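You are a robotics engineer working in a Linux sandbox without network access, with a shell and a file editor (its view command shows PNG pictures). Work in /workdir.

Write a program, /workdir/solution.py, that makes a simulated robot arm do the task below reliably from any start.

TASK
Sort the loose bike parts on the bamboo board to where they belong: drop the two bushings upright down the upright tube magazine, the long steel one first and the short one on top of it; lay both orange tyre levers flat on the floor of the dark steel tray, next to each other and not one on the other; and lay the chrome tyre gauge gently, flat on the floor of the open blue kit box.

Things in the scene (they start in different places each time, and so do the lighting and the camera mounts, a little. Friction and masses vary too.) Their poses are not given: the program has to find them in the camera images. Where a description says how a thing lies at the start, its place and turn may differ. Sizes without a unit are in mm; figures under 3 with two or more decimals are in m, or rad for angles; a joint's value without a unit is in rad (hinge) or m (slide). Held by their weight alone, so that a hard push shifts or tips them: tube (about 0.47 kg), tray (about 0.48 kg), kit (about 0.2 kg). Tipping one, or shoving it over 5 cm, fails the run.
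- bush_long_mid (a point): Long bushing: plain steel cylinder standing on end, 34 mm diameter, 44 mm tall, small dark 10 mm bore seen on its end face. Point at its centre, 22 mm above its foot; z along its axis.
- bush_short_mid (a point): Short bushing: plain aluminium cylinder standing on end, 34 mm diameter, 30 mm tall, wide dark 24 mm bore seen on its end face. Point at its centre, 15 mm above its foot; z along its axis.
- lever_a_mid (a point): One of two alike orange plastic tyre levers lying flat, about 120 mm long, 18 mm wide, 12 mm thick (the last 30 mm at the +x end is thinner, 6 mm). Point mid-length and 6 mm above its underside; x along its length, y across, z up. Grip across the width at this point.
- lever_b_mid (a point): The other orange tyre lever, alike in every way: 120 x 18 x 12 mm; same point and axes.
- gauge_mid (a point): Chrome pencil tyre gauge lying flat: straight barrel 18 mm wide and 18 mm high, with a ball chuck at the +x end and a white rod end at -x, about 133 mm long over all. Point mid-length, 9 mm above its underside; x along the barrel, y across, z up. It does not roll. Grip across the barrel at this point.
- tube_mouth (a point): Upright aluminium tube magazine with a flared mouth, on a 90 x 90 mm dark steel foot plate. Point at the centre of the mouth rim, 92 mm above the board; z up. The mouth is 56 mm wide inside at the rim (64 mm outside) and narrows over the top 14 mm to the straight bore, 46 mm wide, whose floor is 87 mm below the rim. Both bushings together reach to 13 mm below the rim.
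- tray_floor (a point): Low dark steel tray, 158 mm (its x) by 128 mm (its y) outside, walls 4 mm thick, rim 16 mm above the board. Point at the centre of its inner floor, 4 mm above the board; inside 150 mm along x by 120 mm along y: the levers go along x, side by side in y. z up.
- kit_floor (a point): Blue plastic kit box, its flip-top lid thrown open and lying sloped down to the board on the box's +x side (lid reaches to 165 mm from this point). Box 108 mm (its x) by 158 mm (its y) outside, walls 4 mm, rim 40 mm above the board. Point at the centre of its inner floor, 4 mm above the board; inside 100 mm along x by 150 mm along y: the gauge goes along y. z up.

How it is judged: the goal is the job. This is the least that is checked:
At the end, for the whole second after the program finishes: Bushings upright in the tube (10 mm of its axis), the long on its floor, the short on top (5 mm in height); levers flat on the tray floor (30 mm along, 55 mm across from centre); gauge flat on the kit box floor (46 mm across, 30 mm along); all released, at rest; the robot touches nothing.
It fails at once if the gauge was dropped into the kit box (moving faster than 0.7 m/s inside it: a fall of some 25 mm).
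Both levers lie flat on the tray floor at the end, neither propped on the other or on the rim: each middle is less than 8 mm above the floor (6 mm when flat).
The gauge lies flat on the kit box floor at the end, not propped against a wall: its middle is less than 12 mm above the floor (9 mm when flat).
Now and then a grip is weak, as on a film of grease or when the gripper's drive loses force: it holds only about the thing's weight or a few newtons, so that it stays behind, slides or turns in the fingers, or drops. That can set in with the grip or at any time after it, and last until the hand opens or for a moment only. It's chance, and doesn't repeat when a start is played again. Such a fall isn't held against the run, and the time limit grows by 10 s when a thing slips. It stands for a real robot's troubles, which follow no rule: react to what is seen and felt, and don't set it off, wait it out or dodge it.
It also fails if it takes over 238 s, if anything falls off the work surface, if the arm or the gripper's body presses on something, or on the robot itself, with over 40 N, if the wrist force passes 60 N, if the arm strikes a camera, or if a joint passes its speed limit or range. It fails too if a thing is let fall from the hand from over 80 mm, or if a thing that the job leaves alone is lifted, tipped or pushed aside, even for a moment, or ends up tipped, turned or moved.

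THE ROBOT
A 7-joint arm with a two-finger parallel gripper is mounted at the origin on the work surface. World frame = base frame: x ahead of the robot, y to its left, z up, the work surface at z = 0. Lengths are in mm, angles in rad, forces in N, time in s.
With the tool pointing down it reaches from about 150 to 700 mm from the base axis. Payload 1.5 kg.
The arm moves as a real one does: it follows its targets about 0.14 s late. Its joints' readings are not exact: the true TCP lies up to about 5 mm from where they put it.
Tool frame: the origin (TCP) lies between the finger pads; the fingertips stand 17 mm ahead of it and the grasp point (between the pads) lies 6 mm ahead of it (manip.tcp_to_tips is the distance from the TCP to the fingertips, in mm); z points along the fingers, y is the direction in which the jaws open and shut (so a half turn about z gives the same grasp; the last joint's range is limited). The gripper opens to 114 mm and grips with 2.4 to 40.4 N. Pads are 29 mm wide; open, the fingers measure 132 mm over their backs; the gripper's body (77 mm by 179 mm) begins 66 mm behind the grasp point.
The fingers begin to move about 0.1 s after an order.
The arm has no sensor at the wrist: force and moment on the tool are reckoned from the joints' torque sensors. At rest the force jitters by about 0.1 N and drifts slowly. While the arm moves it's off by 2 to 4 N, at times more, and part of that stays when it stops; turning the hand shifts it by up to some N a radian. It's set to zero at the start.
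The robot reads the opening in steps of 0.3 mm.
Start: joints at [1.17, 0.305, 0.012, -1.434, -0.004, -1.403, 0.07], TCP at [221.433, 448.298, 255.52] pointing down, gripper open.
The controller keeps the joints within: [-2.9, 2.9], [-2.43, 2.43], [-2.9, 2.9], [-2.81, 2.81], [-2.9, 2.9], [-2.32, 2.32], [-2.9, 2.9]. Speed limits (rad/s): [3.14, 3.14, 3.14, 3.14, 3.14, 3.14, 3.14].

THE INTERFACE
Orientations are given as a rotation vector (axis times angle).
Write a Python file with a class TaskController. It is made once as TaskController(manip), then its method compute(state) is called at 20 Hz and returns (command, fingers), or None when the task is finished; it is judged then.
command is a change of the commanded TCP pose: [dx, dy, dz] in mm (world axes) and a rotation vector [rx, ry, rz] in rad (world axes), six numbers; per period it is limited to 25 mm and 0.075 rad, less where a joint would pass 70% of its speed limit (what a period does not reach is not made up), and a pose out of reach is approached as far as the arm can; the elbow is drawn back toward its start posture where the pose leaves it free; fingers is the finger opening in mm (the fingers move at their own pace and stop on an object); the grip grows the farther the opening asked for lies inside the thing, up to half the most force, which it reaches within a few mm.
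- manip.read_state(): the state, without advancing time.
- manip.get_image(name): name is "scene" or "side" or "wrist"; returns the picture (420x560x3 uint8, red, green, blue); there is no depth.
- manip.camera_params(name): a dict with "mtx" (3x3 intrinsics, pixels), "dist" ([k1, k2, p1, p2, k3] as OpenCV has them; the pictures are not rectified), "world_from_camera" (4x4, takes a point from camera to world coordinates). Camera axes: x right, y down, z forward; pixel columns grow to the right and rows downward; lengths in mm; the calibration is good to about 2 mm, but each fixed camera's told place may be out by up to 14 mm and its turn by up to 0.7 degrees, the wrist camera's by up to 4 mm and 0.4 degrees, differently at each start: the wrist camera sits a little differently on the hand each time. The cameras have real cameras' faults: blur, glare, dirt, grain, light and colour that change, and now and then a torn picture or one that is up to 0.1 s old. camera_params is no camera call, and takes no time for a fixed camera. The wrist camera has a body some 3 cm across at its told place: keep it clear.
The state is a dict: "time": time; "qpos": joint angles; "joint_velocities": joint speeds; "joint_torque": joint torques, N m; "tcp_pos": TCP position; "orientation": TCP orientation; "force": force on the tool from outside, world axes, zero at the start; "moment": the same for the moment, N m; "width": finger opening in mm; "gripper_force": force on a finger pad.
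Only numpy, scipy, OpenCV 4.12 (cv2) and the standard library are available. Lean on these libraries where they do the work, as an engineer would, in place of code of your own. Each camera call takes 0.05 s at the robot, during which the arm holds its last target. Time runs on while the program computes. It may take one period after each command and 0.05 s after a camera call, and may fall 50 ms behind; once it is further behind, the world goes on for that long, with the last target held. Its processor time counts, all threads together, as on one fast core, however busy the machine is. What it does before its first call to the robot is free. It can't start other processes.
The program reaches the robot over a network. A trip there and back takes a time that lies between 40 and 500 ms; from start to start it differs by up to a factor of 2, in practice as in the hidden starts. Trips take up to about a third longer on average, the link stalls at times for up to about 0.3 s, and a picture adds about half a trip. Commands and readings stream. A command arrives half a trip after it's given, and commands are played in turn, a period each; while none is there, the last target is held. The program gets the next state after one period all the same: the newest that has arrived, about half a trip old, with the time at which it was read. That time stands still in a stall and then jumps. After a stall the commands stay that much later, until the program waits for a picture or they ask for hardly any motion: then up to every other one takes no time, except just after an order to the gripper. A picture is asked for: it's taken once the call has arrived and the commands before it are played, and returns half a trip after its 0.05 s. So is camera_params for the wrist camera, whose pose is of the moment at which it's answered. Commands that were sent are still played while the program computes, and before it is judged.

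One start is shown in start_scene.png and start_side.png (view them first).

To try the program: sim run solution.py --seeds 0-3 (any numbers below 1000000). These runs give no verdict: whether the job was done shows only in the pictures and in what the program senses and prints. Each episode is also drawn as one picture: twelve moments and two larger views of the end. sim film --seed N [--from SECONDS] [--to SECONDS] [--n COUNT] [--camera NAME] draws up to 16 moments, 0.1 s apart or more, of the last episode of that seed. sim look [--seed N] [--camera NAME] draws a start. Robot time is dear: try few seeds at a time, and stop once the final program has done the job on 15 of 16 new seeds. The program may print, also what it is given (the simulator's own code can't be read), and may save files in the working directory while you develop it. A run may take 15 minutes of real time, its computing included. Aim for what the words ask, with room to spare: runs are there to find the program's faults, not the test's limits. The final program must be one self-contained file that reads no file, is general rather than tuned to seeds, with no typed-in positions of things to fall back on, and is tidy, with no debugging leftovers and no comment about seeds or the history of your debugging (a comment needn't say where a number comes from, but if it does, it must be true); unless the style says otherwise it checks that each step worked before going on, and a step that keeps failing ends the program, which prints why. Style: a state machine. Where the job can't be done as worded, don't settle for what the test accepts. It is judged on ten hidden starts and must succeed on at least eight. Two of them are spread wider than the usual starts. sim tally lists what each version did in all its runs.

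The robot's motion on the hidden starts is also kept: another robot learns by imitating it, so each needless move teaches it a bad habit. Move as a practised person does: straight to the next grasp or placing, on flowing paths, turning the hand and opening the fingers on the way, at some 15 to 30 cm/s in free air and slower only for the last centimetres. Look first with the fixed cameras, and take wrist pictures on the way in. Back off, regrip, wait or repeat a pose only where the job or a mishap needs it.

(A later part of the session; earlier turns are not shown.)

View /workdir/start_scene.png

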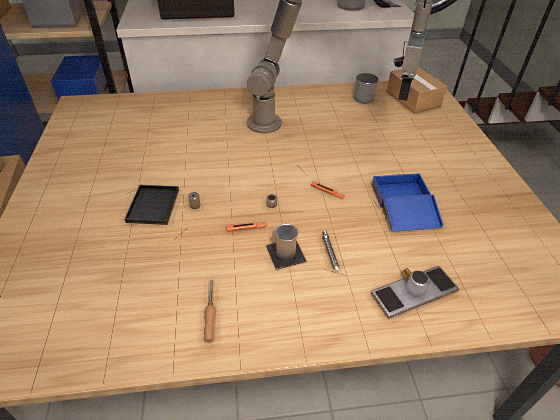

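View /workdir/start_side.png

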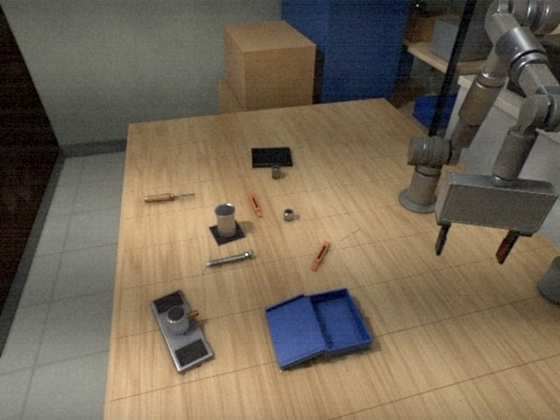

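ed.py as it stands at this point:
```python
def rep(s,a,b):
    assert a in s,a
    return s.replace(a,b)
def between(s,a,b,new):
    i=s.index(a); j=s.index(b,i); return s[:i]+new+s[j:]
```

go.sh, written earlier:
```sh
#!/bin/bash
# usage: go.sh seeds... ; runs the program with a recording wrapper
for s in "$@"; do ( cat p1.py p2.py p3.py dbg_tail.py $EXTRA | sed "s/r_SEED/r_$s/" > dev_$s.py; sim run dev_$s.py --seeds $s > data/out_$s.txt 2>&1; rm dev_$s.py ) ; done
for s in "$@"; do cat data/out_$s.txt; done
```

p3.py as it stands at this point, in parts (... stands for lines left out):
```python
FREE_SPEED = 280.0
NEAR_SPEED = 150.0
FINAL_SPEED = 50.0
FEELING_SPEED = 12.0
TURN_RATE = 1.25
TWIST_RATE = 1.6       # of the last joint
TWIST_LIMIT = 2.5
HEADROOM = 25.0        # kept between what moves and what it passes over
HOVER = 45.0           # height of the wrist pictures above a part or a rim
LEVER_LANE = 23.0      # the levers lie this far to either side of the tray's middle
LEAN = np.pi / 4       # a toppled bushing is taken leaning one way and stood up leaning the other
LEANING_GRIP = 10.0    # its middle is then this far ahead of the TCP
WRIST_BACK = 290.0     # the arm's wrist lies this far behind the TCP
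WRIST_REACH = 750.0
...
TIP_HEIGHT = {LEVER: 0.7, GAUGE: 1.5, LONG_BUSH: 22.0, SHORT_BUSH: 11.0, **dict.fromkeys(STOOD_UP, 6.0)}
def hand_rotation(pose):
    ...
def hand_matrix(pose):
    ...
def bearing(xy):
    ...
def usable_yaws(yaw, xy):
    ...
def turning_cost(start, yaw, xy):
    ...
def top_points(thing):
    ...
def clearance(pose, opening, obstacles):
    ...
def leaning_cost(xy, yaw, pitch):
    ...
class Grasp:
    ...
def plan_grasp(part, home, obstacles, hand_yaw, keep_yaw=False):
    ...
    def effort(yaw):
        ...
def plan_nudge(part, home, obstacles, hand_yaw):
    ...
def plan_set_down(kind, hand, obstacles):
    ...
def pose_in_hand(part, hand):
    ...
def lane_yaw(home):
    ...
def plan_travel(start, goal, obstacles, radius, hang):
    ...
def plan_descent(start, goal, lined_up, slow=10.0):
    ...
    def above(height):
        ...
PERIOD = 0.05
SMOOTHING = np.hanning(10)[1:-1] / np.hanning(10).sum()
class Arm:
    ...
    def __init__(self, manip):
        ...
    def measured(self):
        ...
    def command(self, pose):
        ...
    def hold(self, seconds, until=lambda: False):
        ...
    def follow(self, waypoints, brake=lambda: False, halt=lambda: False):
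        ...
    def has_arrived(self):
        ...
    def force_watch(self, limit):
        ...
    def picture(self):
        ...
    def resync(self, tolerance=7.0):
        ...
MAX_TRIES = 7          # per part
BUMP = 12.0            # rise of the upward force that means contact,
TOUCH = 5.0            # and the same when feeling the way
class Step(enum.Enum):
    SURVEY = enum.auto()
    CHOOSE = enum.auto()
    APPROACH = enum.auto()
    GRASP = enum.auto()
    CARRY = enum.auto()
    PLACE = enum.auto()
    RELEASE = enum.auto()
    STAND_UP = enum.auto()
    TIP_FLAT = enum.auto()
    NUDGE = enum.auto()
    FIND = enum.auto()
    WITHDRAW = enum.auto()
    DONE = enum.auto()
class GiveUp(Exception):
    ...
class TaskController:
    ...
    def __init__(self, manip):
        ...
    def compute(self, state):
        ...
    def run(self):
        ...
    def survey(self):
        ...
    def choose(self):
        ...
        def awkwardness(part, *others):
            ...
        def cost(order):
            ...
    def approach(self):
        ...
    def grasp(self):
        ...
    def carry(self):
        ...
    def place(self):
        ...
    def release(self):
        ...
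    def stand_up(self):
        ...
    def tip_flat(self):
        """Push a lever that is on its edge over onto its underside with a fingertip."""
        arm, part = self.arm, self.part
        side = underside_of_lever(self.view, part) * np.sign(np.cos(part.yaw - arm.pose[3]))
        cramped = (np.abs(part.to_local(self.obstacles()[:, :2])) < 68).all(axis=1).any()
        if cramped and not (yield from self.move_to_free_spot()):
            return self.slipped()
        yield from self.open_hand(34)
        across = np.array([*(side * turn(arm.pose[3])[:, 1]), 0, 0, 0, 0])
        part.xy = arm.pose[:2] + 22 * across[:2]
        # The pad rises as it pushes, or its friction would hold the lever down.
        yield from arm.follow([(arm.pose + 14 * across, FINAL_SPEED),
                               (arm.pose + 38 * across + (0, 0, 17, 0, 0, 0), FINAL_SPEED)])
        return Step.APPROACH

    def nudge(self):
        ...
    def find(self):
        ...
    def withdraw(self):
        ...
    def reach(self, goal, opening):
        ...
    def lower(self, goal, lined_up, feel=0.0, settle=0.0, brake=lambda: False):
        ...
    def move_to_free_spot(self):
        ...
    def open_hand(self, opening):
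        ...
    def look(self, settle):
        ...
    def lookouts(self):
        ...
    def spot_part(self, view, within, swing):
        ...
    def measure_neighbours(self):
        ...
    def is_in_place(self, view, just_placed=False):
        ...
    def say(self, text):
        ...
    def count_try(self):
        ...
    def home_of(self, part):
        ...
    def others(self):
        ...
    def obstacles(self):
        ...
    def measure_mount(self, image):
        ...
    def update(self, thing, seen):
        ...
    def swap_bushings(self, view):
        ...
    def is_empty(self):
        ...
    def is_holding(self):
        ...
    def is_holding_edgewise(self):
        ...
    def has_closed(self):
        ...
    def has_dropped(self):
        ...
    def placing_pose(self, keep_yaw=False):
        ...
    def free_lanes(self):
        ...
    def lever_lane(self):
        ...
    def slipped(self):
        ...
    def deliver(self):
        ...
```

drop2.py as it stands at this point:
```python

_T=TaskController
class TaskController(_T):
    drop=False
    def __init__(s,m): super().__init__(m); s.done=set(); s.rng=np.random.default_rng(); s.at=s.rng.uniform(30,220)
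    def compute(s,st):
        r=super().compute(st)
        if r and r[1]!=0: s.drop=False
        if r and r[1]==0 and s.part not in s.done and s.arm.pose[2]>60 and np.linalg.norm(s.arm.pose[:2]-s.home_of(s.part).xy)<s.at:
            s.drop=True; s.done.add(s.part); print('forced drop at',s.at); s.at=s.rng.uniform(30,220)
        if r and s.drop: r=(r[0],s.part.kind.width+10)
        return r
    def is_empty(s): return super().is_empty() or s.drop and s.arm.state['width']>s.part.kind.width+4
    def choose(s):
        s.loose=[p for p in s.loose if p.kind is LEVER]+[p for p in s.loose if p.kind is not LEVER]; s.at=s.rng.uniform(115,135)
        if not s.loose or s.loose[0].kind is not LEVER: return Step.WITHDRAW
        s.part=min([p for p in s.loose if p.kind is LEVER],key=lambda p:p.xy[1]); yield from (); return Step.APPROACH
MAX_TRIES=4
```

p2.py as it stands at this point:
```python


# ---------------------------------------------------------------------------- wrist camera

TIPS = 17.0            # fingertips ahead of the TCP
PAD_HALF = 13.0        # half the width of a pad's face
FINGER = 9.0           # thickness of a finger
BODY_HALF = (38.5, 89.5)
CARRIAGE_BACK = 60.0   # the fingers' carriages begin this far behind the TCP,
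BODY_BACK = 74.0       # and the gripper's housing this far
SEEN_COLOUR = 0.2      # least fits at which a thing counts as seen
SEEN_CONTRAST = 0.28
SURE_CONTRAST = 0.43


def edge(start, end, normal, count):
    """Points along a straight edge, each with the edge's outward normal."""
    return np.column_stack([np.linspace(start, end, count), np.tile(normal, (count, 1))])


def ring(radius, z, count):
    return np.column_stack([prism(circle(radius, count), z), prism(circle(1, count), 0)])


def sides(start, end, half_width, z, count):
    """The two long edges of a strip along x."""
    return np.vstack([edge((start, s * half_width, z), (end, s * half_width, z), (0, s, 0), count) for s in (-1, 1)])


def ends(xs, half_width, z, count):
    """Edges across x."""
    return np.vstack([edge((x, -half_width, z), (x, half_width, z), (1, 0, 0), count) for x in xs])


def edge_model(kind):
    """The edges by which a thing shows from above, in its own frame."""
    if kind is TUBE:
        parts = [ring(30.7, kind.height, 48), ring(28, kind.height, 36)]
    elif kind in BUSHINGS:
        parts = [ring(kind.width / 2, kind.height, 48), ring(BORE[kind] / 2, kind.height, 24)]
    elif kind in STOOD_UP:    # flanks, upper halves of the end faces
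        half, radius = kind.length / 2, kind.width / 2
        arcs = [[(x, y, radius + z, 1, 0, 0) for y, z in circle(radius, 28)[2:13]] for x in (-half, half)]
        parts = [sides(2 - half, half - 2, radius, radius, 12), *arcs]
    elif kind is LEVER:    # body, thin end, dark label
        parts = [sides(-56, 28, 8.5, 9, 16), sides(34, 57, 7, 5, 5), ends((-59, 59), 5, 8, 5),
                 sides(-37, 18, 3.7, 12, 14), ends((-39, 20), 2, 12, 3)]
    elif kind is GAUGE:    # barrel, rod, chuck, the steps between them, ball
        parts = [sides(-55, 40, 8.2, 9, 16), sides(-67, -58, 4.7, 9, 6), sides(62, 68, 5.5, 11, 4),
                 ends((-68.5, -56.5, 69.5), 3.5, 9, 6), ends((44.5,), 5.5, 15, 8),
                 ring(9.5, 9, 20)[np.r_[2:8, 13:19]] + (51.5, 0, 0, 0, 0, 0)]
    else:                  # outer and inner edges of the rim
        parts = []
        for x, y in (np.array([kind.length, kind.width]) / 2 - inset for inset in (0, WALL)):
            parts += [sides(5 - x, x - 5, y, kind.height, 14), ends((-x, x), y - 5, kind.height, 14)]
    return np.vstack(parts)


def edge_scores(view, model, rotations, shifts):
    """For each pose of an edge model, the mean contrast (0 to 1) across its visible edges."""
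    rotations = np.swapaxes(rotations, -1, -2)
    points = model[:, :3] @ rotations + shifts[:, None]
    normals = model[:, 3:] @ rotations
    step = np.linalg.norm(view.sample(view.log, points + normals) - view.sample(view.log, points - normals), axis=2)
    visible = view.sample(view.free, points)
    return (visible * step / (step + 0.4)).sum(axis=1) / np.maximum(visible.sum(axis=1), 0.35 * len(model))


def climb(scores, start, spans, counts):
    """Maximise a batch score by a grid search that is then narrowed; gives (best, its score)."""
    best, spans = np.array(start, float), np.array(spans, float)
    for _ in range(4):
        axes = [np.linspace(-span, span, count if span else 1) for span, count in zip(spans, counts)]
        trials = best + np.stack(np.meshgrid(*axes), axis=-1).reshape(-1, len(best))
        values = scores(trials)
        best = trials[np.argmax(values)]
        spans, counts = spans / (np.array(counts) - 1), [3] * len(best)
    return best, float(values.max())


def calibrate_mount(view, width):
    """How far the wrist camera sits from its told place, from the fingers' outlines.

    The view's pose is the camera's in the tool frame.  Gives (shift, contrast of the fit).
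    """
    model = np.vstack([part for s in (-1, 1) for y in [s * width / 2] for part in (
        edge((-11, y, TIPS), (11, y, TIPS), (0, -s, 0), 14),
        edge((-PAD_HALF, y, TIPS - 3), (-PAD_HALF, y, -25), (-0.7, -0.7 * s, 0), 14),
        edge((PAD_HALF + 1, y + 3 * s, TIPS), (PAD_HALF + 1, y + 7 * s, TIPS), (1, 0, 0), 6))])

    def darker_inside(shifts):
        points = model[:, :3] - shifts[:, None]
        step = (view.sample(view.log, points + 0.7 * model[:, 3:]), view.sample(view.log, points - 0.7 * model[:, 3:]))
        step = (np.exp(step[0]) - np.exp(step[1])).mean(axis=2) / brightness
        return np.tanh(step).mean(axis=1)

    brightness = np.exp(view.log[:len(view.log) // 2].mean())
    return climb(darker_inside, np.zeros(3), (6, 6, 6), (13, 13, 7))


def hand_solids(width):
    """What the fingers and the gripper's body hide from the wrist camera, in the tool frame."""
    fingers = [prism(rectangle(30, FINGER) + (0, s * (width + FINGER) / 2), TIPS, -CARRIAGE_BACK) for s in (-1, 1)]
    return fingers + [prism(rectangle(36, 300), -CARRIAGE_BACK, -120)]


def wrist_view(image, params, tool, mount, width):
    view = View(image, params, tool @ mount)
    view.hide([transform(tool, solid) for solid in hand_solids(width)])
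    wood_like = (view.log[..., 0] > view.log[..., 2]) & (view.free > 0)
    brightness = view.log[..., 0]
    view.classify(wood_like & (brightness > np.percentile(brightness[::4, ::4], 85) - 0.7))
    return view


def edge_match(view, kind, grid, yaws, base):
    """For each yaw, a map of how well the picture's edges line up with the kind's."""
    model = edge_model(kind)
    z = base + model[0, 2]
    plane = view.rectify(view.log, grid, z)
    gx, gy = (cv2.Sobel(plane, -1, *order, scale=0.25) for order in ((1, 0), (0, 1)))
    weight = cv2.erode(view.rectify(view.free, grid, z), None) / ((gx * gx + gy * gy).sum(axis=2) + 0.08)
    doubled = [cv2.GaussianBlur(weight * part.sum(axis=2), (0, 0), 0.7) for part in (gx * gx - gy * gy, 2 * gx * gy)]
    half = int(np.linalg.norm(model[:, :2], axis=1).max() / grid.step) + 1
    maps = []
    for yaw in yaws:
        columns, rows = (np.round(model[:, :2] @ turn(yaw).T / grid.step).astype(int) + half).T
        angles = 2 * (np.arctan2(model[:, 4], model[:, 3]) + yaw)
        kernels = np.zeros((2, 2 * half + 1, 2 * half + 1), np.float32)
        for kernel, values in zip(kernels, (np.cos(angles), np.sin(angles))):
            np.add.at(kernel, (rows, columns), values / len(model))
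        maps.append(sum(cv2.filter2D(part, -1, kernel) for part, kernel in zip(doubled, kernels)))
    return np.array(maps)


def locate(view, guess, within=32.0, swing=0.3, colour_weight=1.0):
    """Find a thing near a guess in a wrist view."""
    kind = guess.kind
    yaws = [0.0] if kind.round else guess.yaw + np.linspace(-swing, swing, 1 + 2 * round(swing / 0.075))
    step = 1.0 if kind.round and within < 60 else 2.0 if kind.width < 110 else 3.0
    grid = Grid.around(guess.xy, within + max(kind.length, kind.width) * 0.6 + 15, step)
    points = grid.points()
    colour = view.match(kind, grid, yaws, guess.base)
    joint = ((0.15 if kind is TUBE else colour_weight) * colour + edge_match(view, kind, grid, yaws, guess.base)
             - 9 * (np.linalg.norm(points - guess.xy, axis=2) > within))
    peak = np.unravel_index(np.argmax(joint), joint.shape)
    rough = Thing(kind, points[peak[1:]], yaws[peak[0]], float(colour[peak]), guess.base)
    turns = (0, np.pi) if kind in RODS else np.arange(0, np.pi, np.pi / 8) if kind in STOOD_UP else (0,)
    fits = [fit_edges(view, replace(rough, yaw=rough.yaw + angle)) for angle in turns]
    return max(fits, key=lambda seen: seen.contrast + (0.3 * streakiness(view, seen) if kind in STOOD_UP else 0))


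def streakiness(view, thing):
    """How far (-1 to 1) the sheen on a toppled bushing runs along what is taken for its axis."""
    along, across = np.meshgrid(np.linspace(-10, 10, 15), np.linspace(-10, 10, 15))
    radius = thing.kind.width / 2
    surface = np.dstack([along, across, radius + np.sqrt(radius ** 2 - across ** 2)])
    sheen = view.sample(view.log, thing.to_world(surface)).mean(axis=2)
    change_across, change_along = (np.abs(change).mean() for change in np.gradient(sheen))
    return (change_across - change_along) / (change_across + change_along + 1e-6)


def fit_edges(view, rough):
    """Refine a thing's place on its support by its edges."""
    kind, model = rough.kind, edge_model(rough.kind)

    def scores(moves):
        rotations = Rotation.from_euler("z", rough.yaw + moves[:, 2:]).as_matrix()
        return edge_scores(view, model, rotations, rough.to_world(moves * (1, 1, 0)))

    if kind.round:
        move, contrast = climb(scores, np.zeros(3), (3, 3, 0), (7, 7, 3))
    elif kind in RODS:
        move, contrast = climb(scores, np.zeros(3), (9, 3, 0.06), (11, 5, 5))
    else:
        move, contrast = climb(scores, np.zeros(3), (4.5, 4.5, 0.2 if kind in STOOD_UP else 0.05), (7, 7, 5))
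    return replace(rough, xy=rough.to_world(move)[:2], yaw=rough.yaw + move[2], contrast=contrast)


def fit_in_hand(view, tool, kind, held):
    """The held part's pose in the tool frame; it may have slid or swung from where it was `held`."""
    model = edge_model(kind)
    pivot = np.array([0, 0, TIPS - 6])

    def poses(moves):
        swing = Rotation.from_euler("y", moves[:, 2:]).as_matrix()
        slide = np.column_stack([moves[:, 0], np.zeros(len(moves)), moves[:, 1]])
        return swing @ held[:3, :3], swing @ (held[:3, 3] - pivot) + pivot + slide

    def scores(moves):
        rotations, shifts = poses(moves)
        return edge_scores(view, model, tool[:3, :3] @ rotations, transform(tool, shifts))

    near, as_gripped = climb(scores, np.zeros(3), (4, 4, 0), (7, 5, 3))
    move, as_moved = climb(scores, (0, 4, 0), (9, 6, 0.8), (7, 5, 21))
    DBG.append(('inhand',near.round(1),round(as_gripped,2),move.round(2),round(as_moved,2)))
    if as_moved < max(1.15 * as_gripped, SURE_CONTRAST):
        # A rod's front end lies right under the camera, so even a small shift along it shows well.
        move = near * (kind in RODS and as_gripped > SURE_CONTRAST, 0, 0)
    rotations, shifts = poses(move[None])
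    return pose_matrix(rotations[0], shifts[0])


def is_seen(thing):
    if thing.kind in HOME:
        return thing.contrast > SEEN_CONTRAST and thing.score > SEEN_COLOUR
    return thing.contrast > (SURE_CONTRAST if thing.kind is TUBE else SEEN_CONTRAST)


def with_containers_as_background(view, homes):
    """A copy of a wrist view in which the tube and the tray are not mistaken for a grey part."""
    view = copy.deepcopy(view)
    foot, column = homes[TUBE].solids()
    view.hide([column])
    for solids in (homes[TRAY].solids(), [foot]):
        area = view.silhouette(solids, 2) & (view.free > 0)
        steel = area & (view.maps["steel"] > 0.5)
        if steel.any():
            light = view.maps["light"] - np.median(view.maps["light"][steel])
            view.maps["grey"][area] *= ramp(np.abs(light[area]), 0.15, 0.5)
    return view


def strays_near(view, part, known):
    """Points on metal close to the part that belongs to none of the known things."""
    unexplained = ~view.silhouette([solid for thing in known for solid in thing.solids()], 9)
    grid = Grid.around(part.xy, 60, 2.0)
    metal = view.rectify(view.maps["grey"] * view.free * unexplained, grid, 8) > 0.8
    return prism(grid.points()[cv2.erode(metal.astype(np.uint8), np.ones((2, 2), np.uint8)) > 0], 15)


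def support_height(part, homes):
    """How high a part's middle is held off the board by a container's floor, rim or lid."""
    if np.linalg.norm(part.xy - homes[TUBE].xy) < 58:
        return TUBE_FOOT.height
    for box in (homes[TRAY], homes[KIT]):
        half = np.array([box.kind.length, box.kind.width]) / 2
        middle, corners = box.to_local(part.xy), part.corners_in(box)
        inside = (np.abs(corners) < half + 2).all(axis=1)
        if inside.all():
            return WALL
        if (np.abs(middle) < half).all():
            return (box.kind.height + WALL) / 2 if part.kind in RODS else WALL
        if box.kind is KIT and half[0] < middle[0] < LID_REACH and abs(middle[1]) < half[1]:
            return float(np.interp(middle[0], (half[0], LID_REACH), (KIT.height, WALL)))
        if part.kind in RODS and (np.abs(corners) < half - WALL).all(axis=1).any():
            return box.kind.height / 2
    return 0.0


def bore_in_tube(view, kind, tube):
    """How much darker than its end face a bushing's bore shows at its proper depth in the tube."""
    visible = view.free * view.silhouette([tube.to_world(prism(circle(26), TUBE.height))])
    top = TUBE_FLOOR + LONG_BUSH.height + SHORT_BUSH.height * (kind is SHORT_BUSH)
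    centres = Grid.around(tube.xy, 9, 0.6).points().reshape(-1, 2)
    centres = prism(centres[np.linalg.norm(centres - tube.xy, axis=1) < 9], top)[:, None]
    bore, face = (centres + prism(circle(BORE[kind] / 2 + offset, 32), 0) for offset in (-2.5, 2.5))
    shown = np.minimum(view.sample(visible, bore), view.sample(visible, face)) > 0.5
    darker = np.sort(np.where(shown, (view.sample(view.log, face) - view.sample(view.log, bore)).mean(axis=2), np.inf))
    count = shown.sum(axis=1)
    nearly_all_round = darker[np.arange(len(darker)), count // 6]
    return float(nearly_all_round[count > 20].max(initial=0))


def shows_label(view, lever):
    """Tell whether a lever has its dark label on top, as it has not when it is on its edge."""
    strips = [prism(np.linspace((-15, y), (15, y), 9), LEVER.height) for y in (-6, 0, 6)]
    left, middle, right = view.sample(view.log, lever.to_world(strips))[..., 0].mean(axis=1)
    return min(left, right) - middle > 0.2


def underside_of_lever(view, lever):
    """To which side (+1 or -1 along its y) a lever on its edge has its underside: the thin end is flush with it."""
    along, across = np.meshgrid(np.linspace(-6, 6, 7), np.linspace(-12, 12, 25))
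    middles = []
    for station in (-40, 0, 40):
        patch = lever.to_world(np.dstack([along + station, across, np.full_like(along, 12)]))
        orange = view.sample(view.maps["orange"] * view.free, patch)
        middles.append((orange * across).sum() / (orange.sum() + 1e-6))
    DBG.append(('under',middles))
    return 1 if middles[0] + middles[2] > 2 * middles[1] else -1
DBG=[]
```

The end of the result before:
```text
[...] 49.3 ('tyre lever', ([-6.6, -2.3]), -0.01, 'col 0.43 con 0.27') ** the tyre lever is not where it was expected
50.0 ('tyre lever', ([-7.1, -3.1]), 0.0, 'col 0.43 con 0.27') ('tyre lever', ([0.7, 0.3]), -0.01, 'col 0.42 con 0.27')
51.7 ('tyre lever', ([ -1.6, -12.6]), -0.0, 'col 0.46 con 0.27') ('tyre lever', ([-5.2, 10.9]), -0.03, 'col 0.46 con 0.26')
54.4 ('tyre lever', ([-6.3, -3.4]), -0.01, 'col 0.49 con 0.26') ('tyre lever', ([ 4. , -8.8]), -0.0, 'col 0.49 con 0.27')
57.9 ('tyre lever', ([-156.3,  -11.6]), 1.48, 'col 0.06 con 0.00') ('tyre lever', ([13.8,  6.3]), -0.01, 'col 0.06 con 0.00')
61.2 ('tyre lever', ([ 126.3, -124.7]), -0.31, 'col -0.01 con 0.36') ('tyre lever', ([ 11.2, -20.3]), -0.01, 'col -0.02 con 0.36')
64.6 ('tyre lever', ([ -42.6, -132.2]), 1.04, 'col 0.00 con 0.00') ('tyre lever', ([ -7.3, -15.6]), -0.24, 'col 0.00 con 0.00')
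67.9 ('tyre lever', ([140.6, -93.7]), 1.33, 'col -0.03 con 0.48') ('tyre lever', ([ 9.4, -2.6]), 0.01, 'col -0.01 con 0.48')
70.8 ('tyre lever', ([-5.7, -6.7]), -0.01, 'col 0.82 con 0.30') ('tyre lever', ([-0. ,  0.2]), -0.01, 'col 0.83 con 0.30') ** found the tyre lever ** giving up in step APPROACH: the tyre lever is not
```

```bash
cd /workdir; python3 - <<'E'
import pickle,numpy as np
np.set_printoptions(precision=1,suppress=True,linewidth=200)
L=pickle.load(open('/workdir/data/r_9.pkl','rb'))['log']
for st,p,f in L[::2]:
    if 38.3<st['time']<40.8: print('%.2f'%st['time'],p[:3],round(p[3],2),st['tcp_pos'],round(st['width'],1))
E
sim film --seed 9 --from 38.9 --to 40.4 --n 16 --camera wrist; cp $(ls -t pics/part_*9.png | head -1) pics/w.png
```

View /workdir/pics/w.png

```text
38.32 [448.4 206.9  18.7] -1.14 [450.5 206.3  19.1] 16.5
38.42 [448.4 206.9  18.7] -1.14 [449.8 206.1  18.6] 27.0
38.52 [448.4 206.9  18.7] -1.14 [448.3 205.8  18.1] 33.0
38.62 [449.3 207.3  18.7] -1.14 [447.8 206.1  17.8] 33.8
38.72 [452.1 208.6  18.7] -1.14 [447.5 206.2  17.4] 34.1
38.83 [456.3 210.5  18.8] -1.14 [447.6 206.5  17.1] 34.1
38.92 [460.6 212.5  19.6] -1.14 [447.8 206.6  17. ] 34.1
39.02 [464.5 214.3  21.6] -1.14 [448.3 206.8  17.3] 34.1
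39.12 [468.3 216.1  24.3] -1.14 [453.  209.   19.3] 34.1
39.22 [472.  217.8  27.2] -1.14 [457.6 211.2  20.2] 34.1
39.33 [475.7 219.5  30.1] -1.14 [462.1 213.3  21.4] 34.1
39.42 [479.2 221.1  32.9] -1.14 [466.1 215.1  23.4] 34.1
39.52 [481.7 222.3  34.8] -1.14 [469.6 216.7  25.7] 34.1
39.62 [482.7 222.7  35.6] -1.14 [473.4 218.5  28.4] 34.1
39.72 [482.9 222.8  35.7] -1.14 [477.1 220.1  31.1] 34.1
39.82 [482.9 222.8  36.5] -1.14 [480.2 221.6  33.5] 34.1
39.92 [482.9 222.8  41.6] -1.14 [482.  222.4  34.8] 34.1
40.02 [482.9 222.8  54.1] -1.14 [482.5 222.7  35.3] 34.1
40.12 [482.8 222.8  72. ] -1.14 [482.5 222.6  35.4] 34.1
40.22 [481.  221.9  89.2] -1.14 [481.8 222.3  36.3] 34.1
40.33 [475.8 219.5  99.7] -1.14 [481.4 221.9  45.2] 34.1
40.42 [470.4 217.  102.8] -1.14 [482.2 222.3  59.6] 34.1
40.52 [468.4 216.1 103. ] -1.14 [482.5 222.5  76.8] 38.5
40.62 [468.3 216.1 103. ] -1.14 [480.1 221.2  91.2] 43.2
40.73 [468.3 216.1 103. ] -1.14 [475.7 218.8 100.8] 44.0
picture: /workdir/pics/part_2_9.png
```

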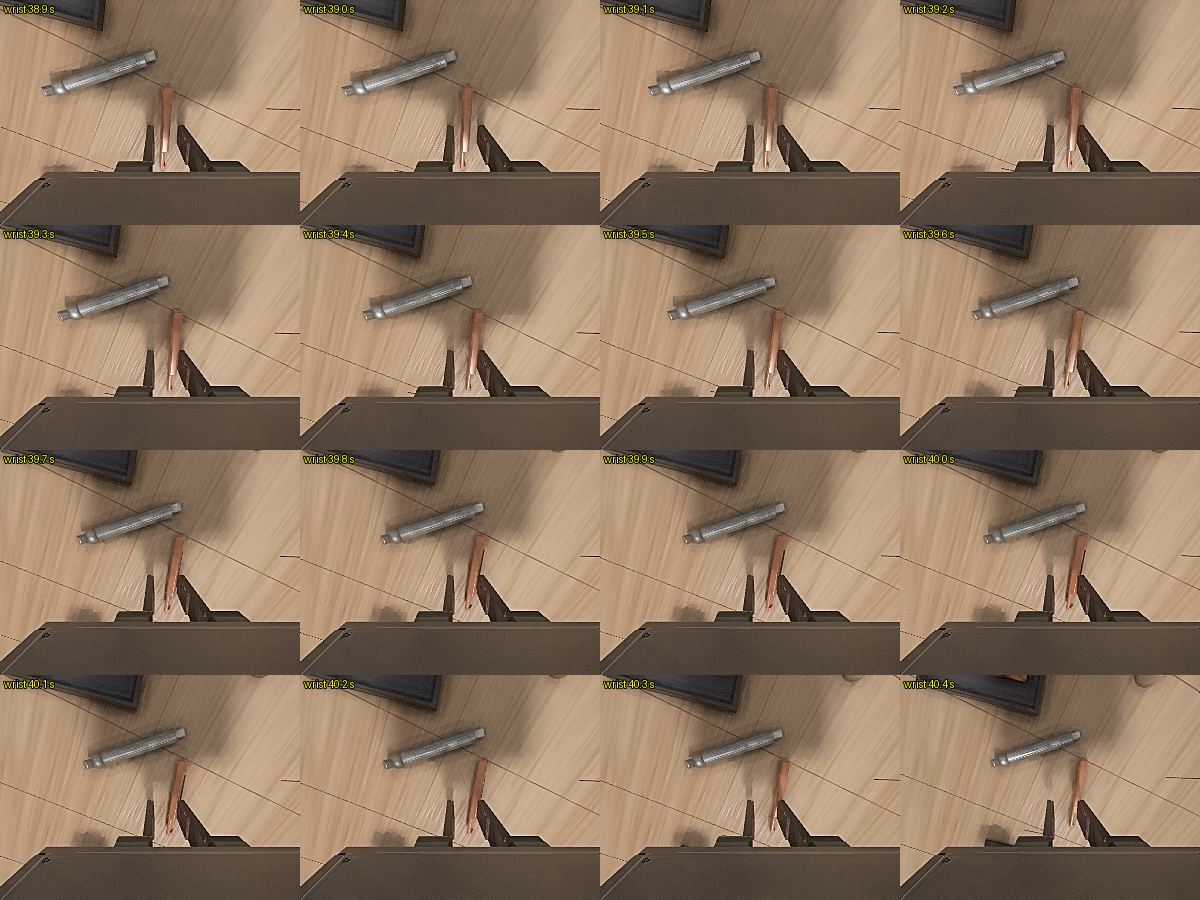

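```bash
cd /workdir; python3 - <<'E'
from ed import *
s=open('p3.py').read()
s=between(s,"        yield from arm.follow([(arm.pose + 14 * across","        return Step.APPROACH",'''        yield from arm.follow([(arm.pose + travel * across + (0, 0, rise, 0, 0, 0), FINAL_SPEED)
                               for travel, rise in ((11, 0), (29, 13), (50, 14))])
''')
s=rep(s,"22 * across[:2]","36 * across[:2]")
s=rep(s,"< 68).all(axis=1)","< (68, 80)).all(axis=1)")
open('p3.py','w').write(s)
t=open('p2.py').read()
t=rep(t,'''    if thing.kind in HOME:
        return thing.contrast''','''    if thing.kind is LEVER and thing.score > 1.7 * SEEN_COLOUR:    # its edges are faint unless its label is up
        return True
    if thing.kind in HOME:
        return thing.contrast''')
open('p2.py','w').write(t)
E
EXTRA=drop2.py ./go.sh 9
```

```text
seed 9: ran (46.64 s, 2.69 s of it while the program computed)
  peaks (forces smoothed over 0.04 s; joint_speed as a share of its limit): {'wrist_N': 3.9, 'joint_speed': 0.3}
  printed:
    forced drop at 120.30028458816787
    [ 10.8 s] the tyre lever slipped out of the fingers
    [ 12.5 s] found the tyre lever
    [ 20.1 s] the tyre lever is in the tray
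    forced drop at 116.53024899950279
    [ 26.9 s] the tyre lever slipped out of the fingers
    [ 28.5 s] found the tyre lever
    [ 30.4 s] the tyre lever is hemmed in
    [ 43.4 s] the tyre lever is in the tray
    [ 44.1 s] all parts are sorted
    weak [] 0
seed 9 drawn, picture: /workdir/pics/film_92_9.png
1 run
```

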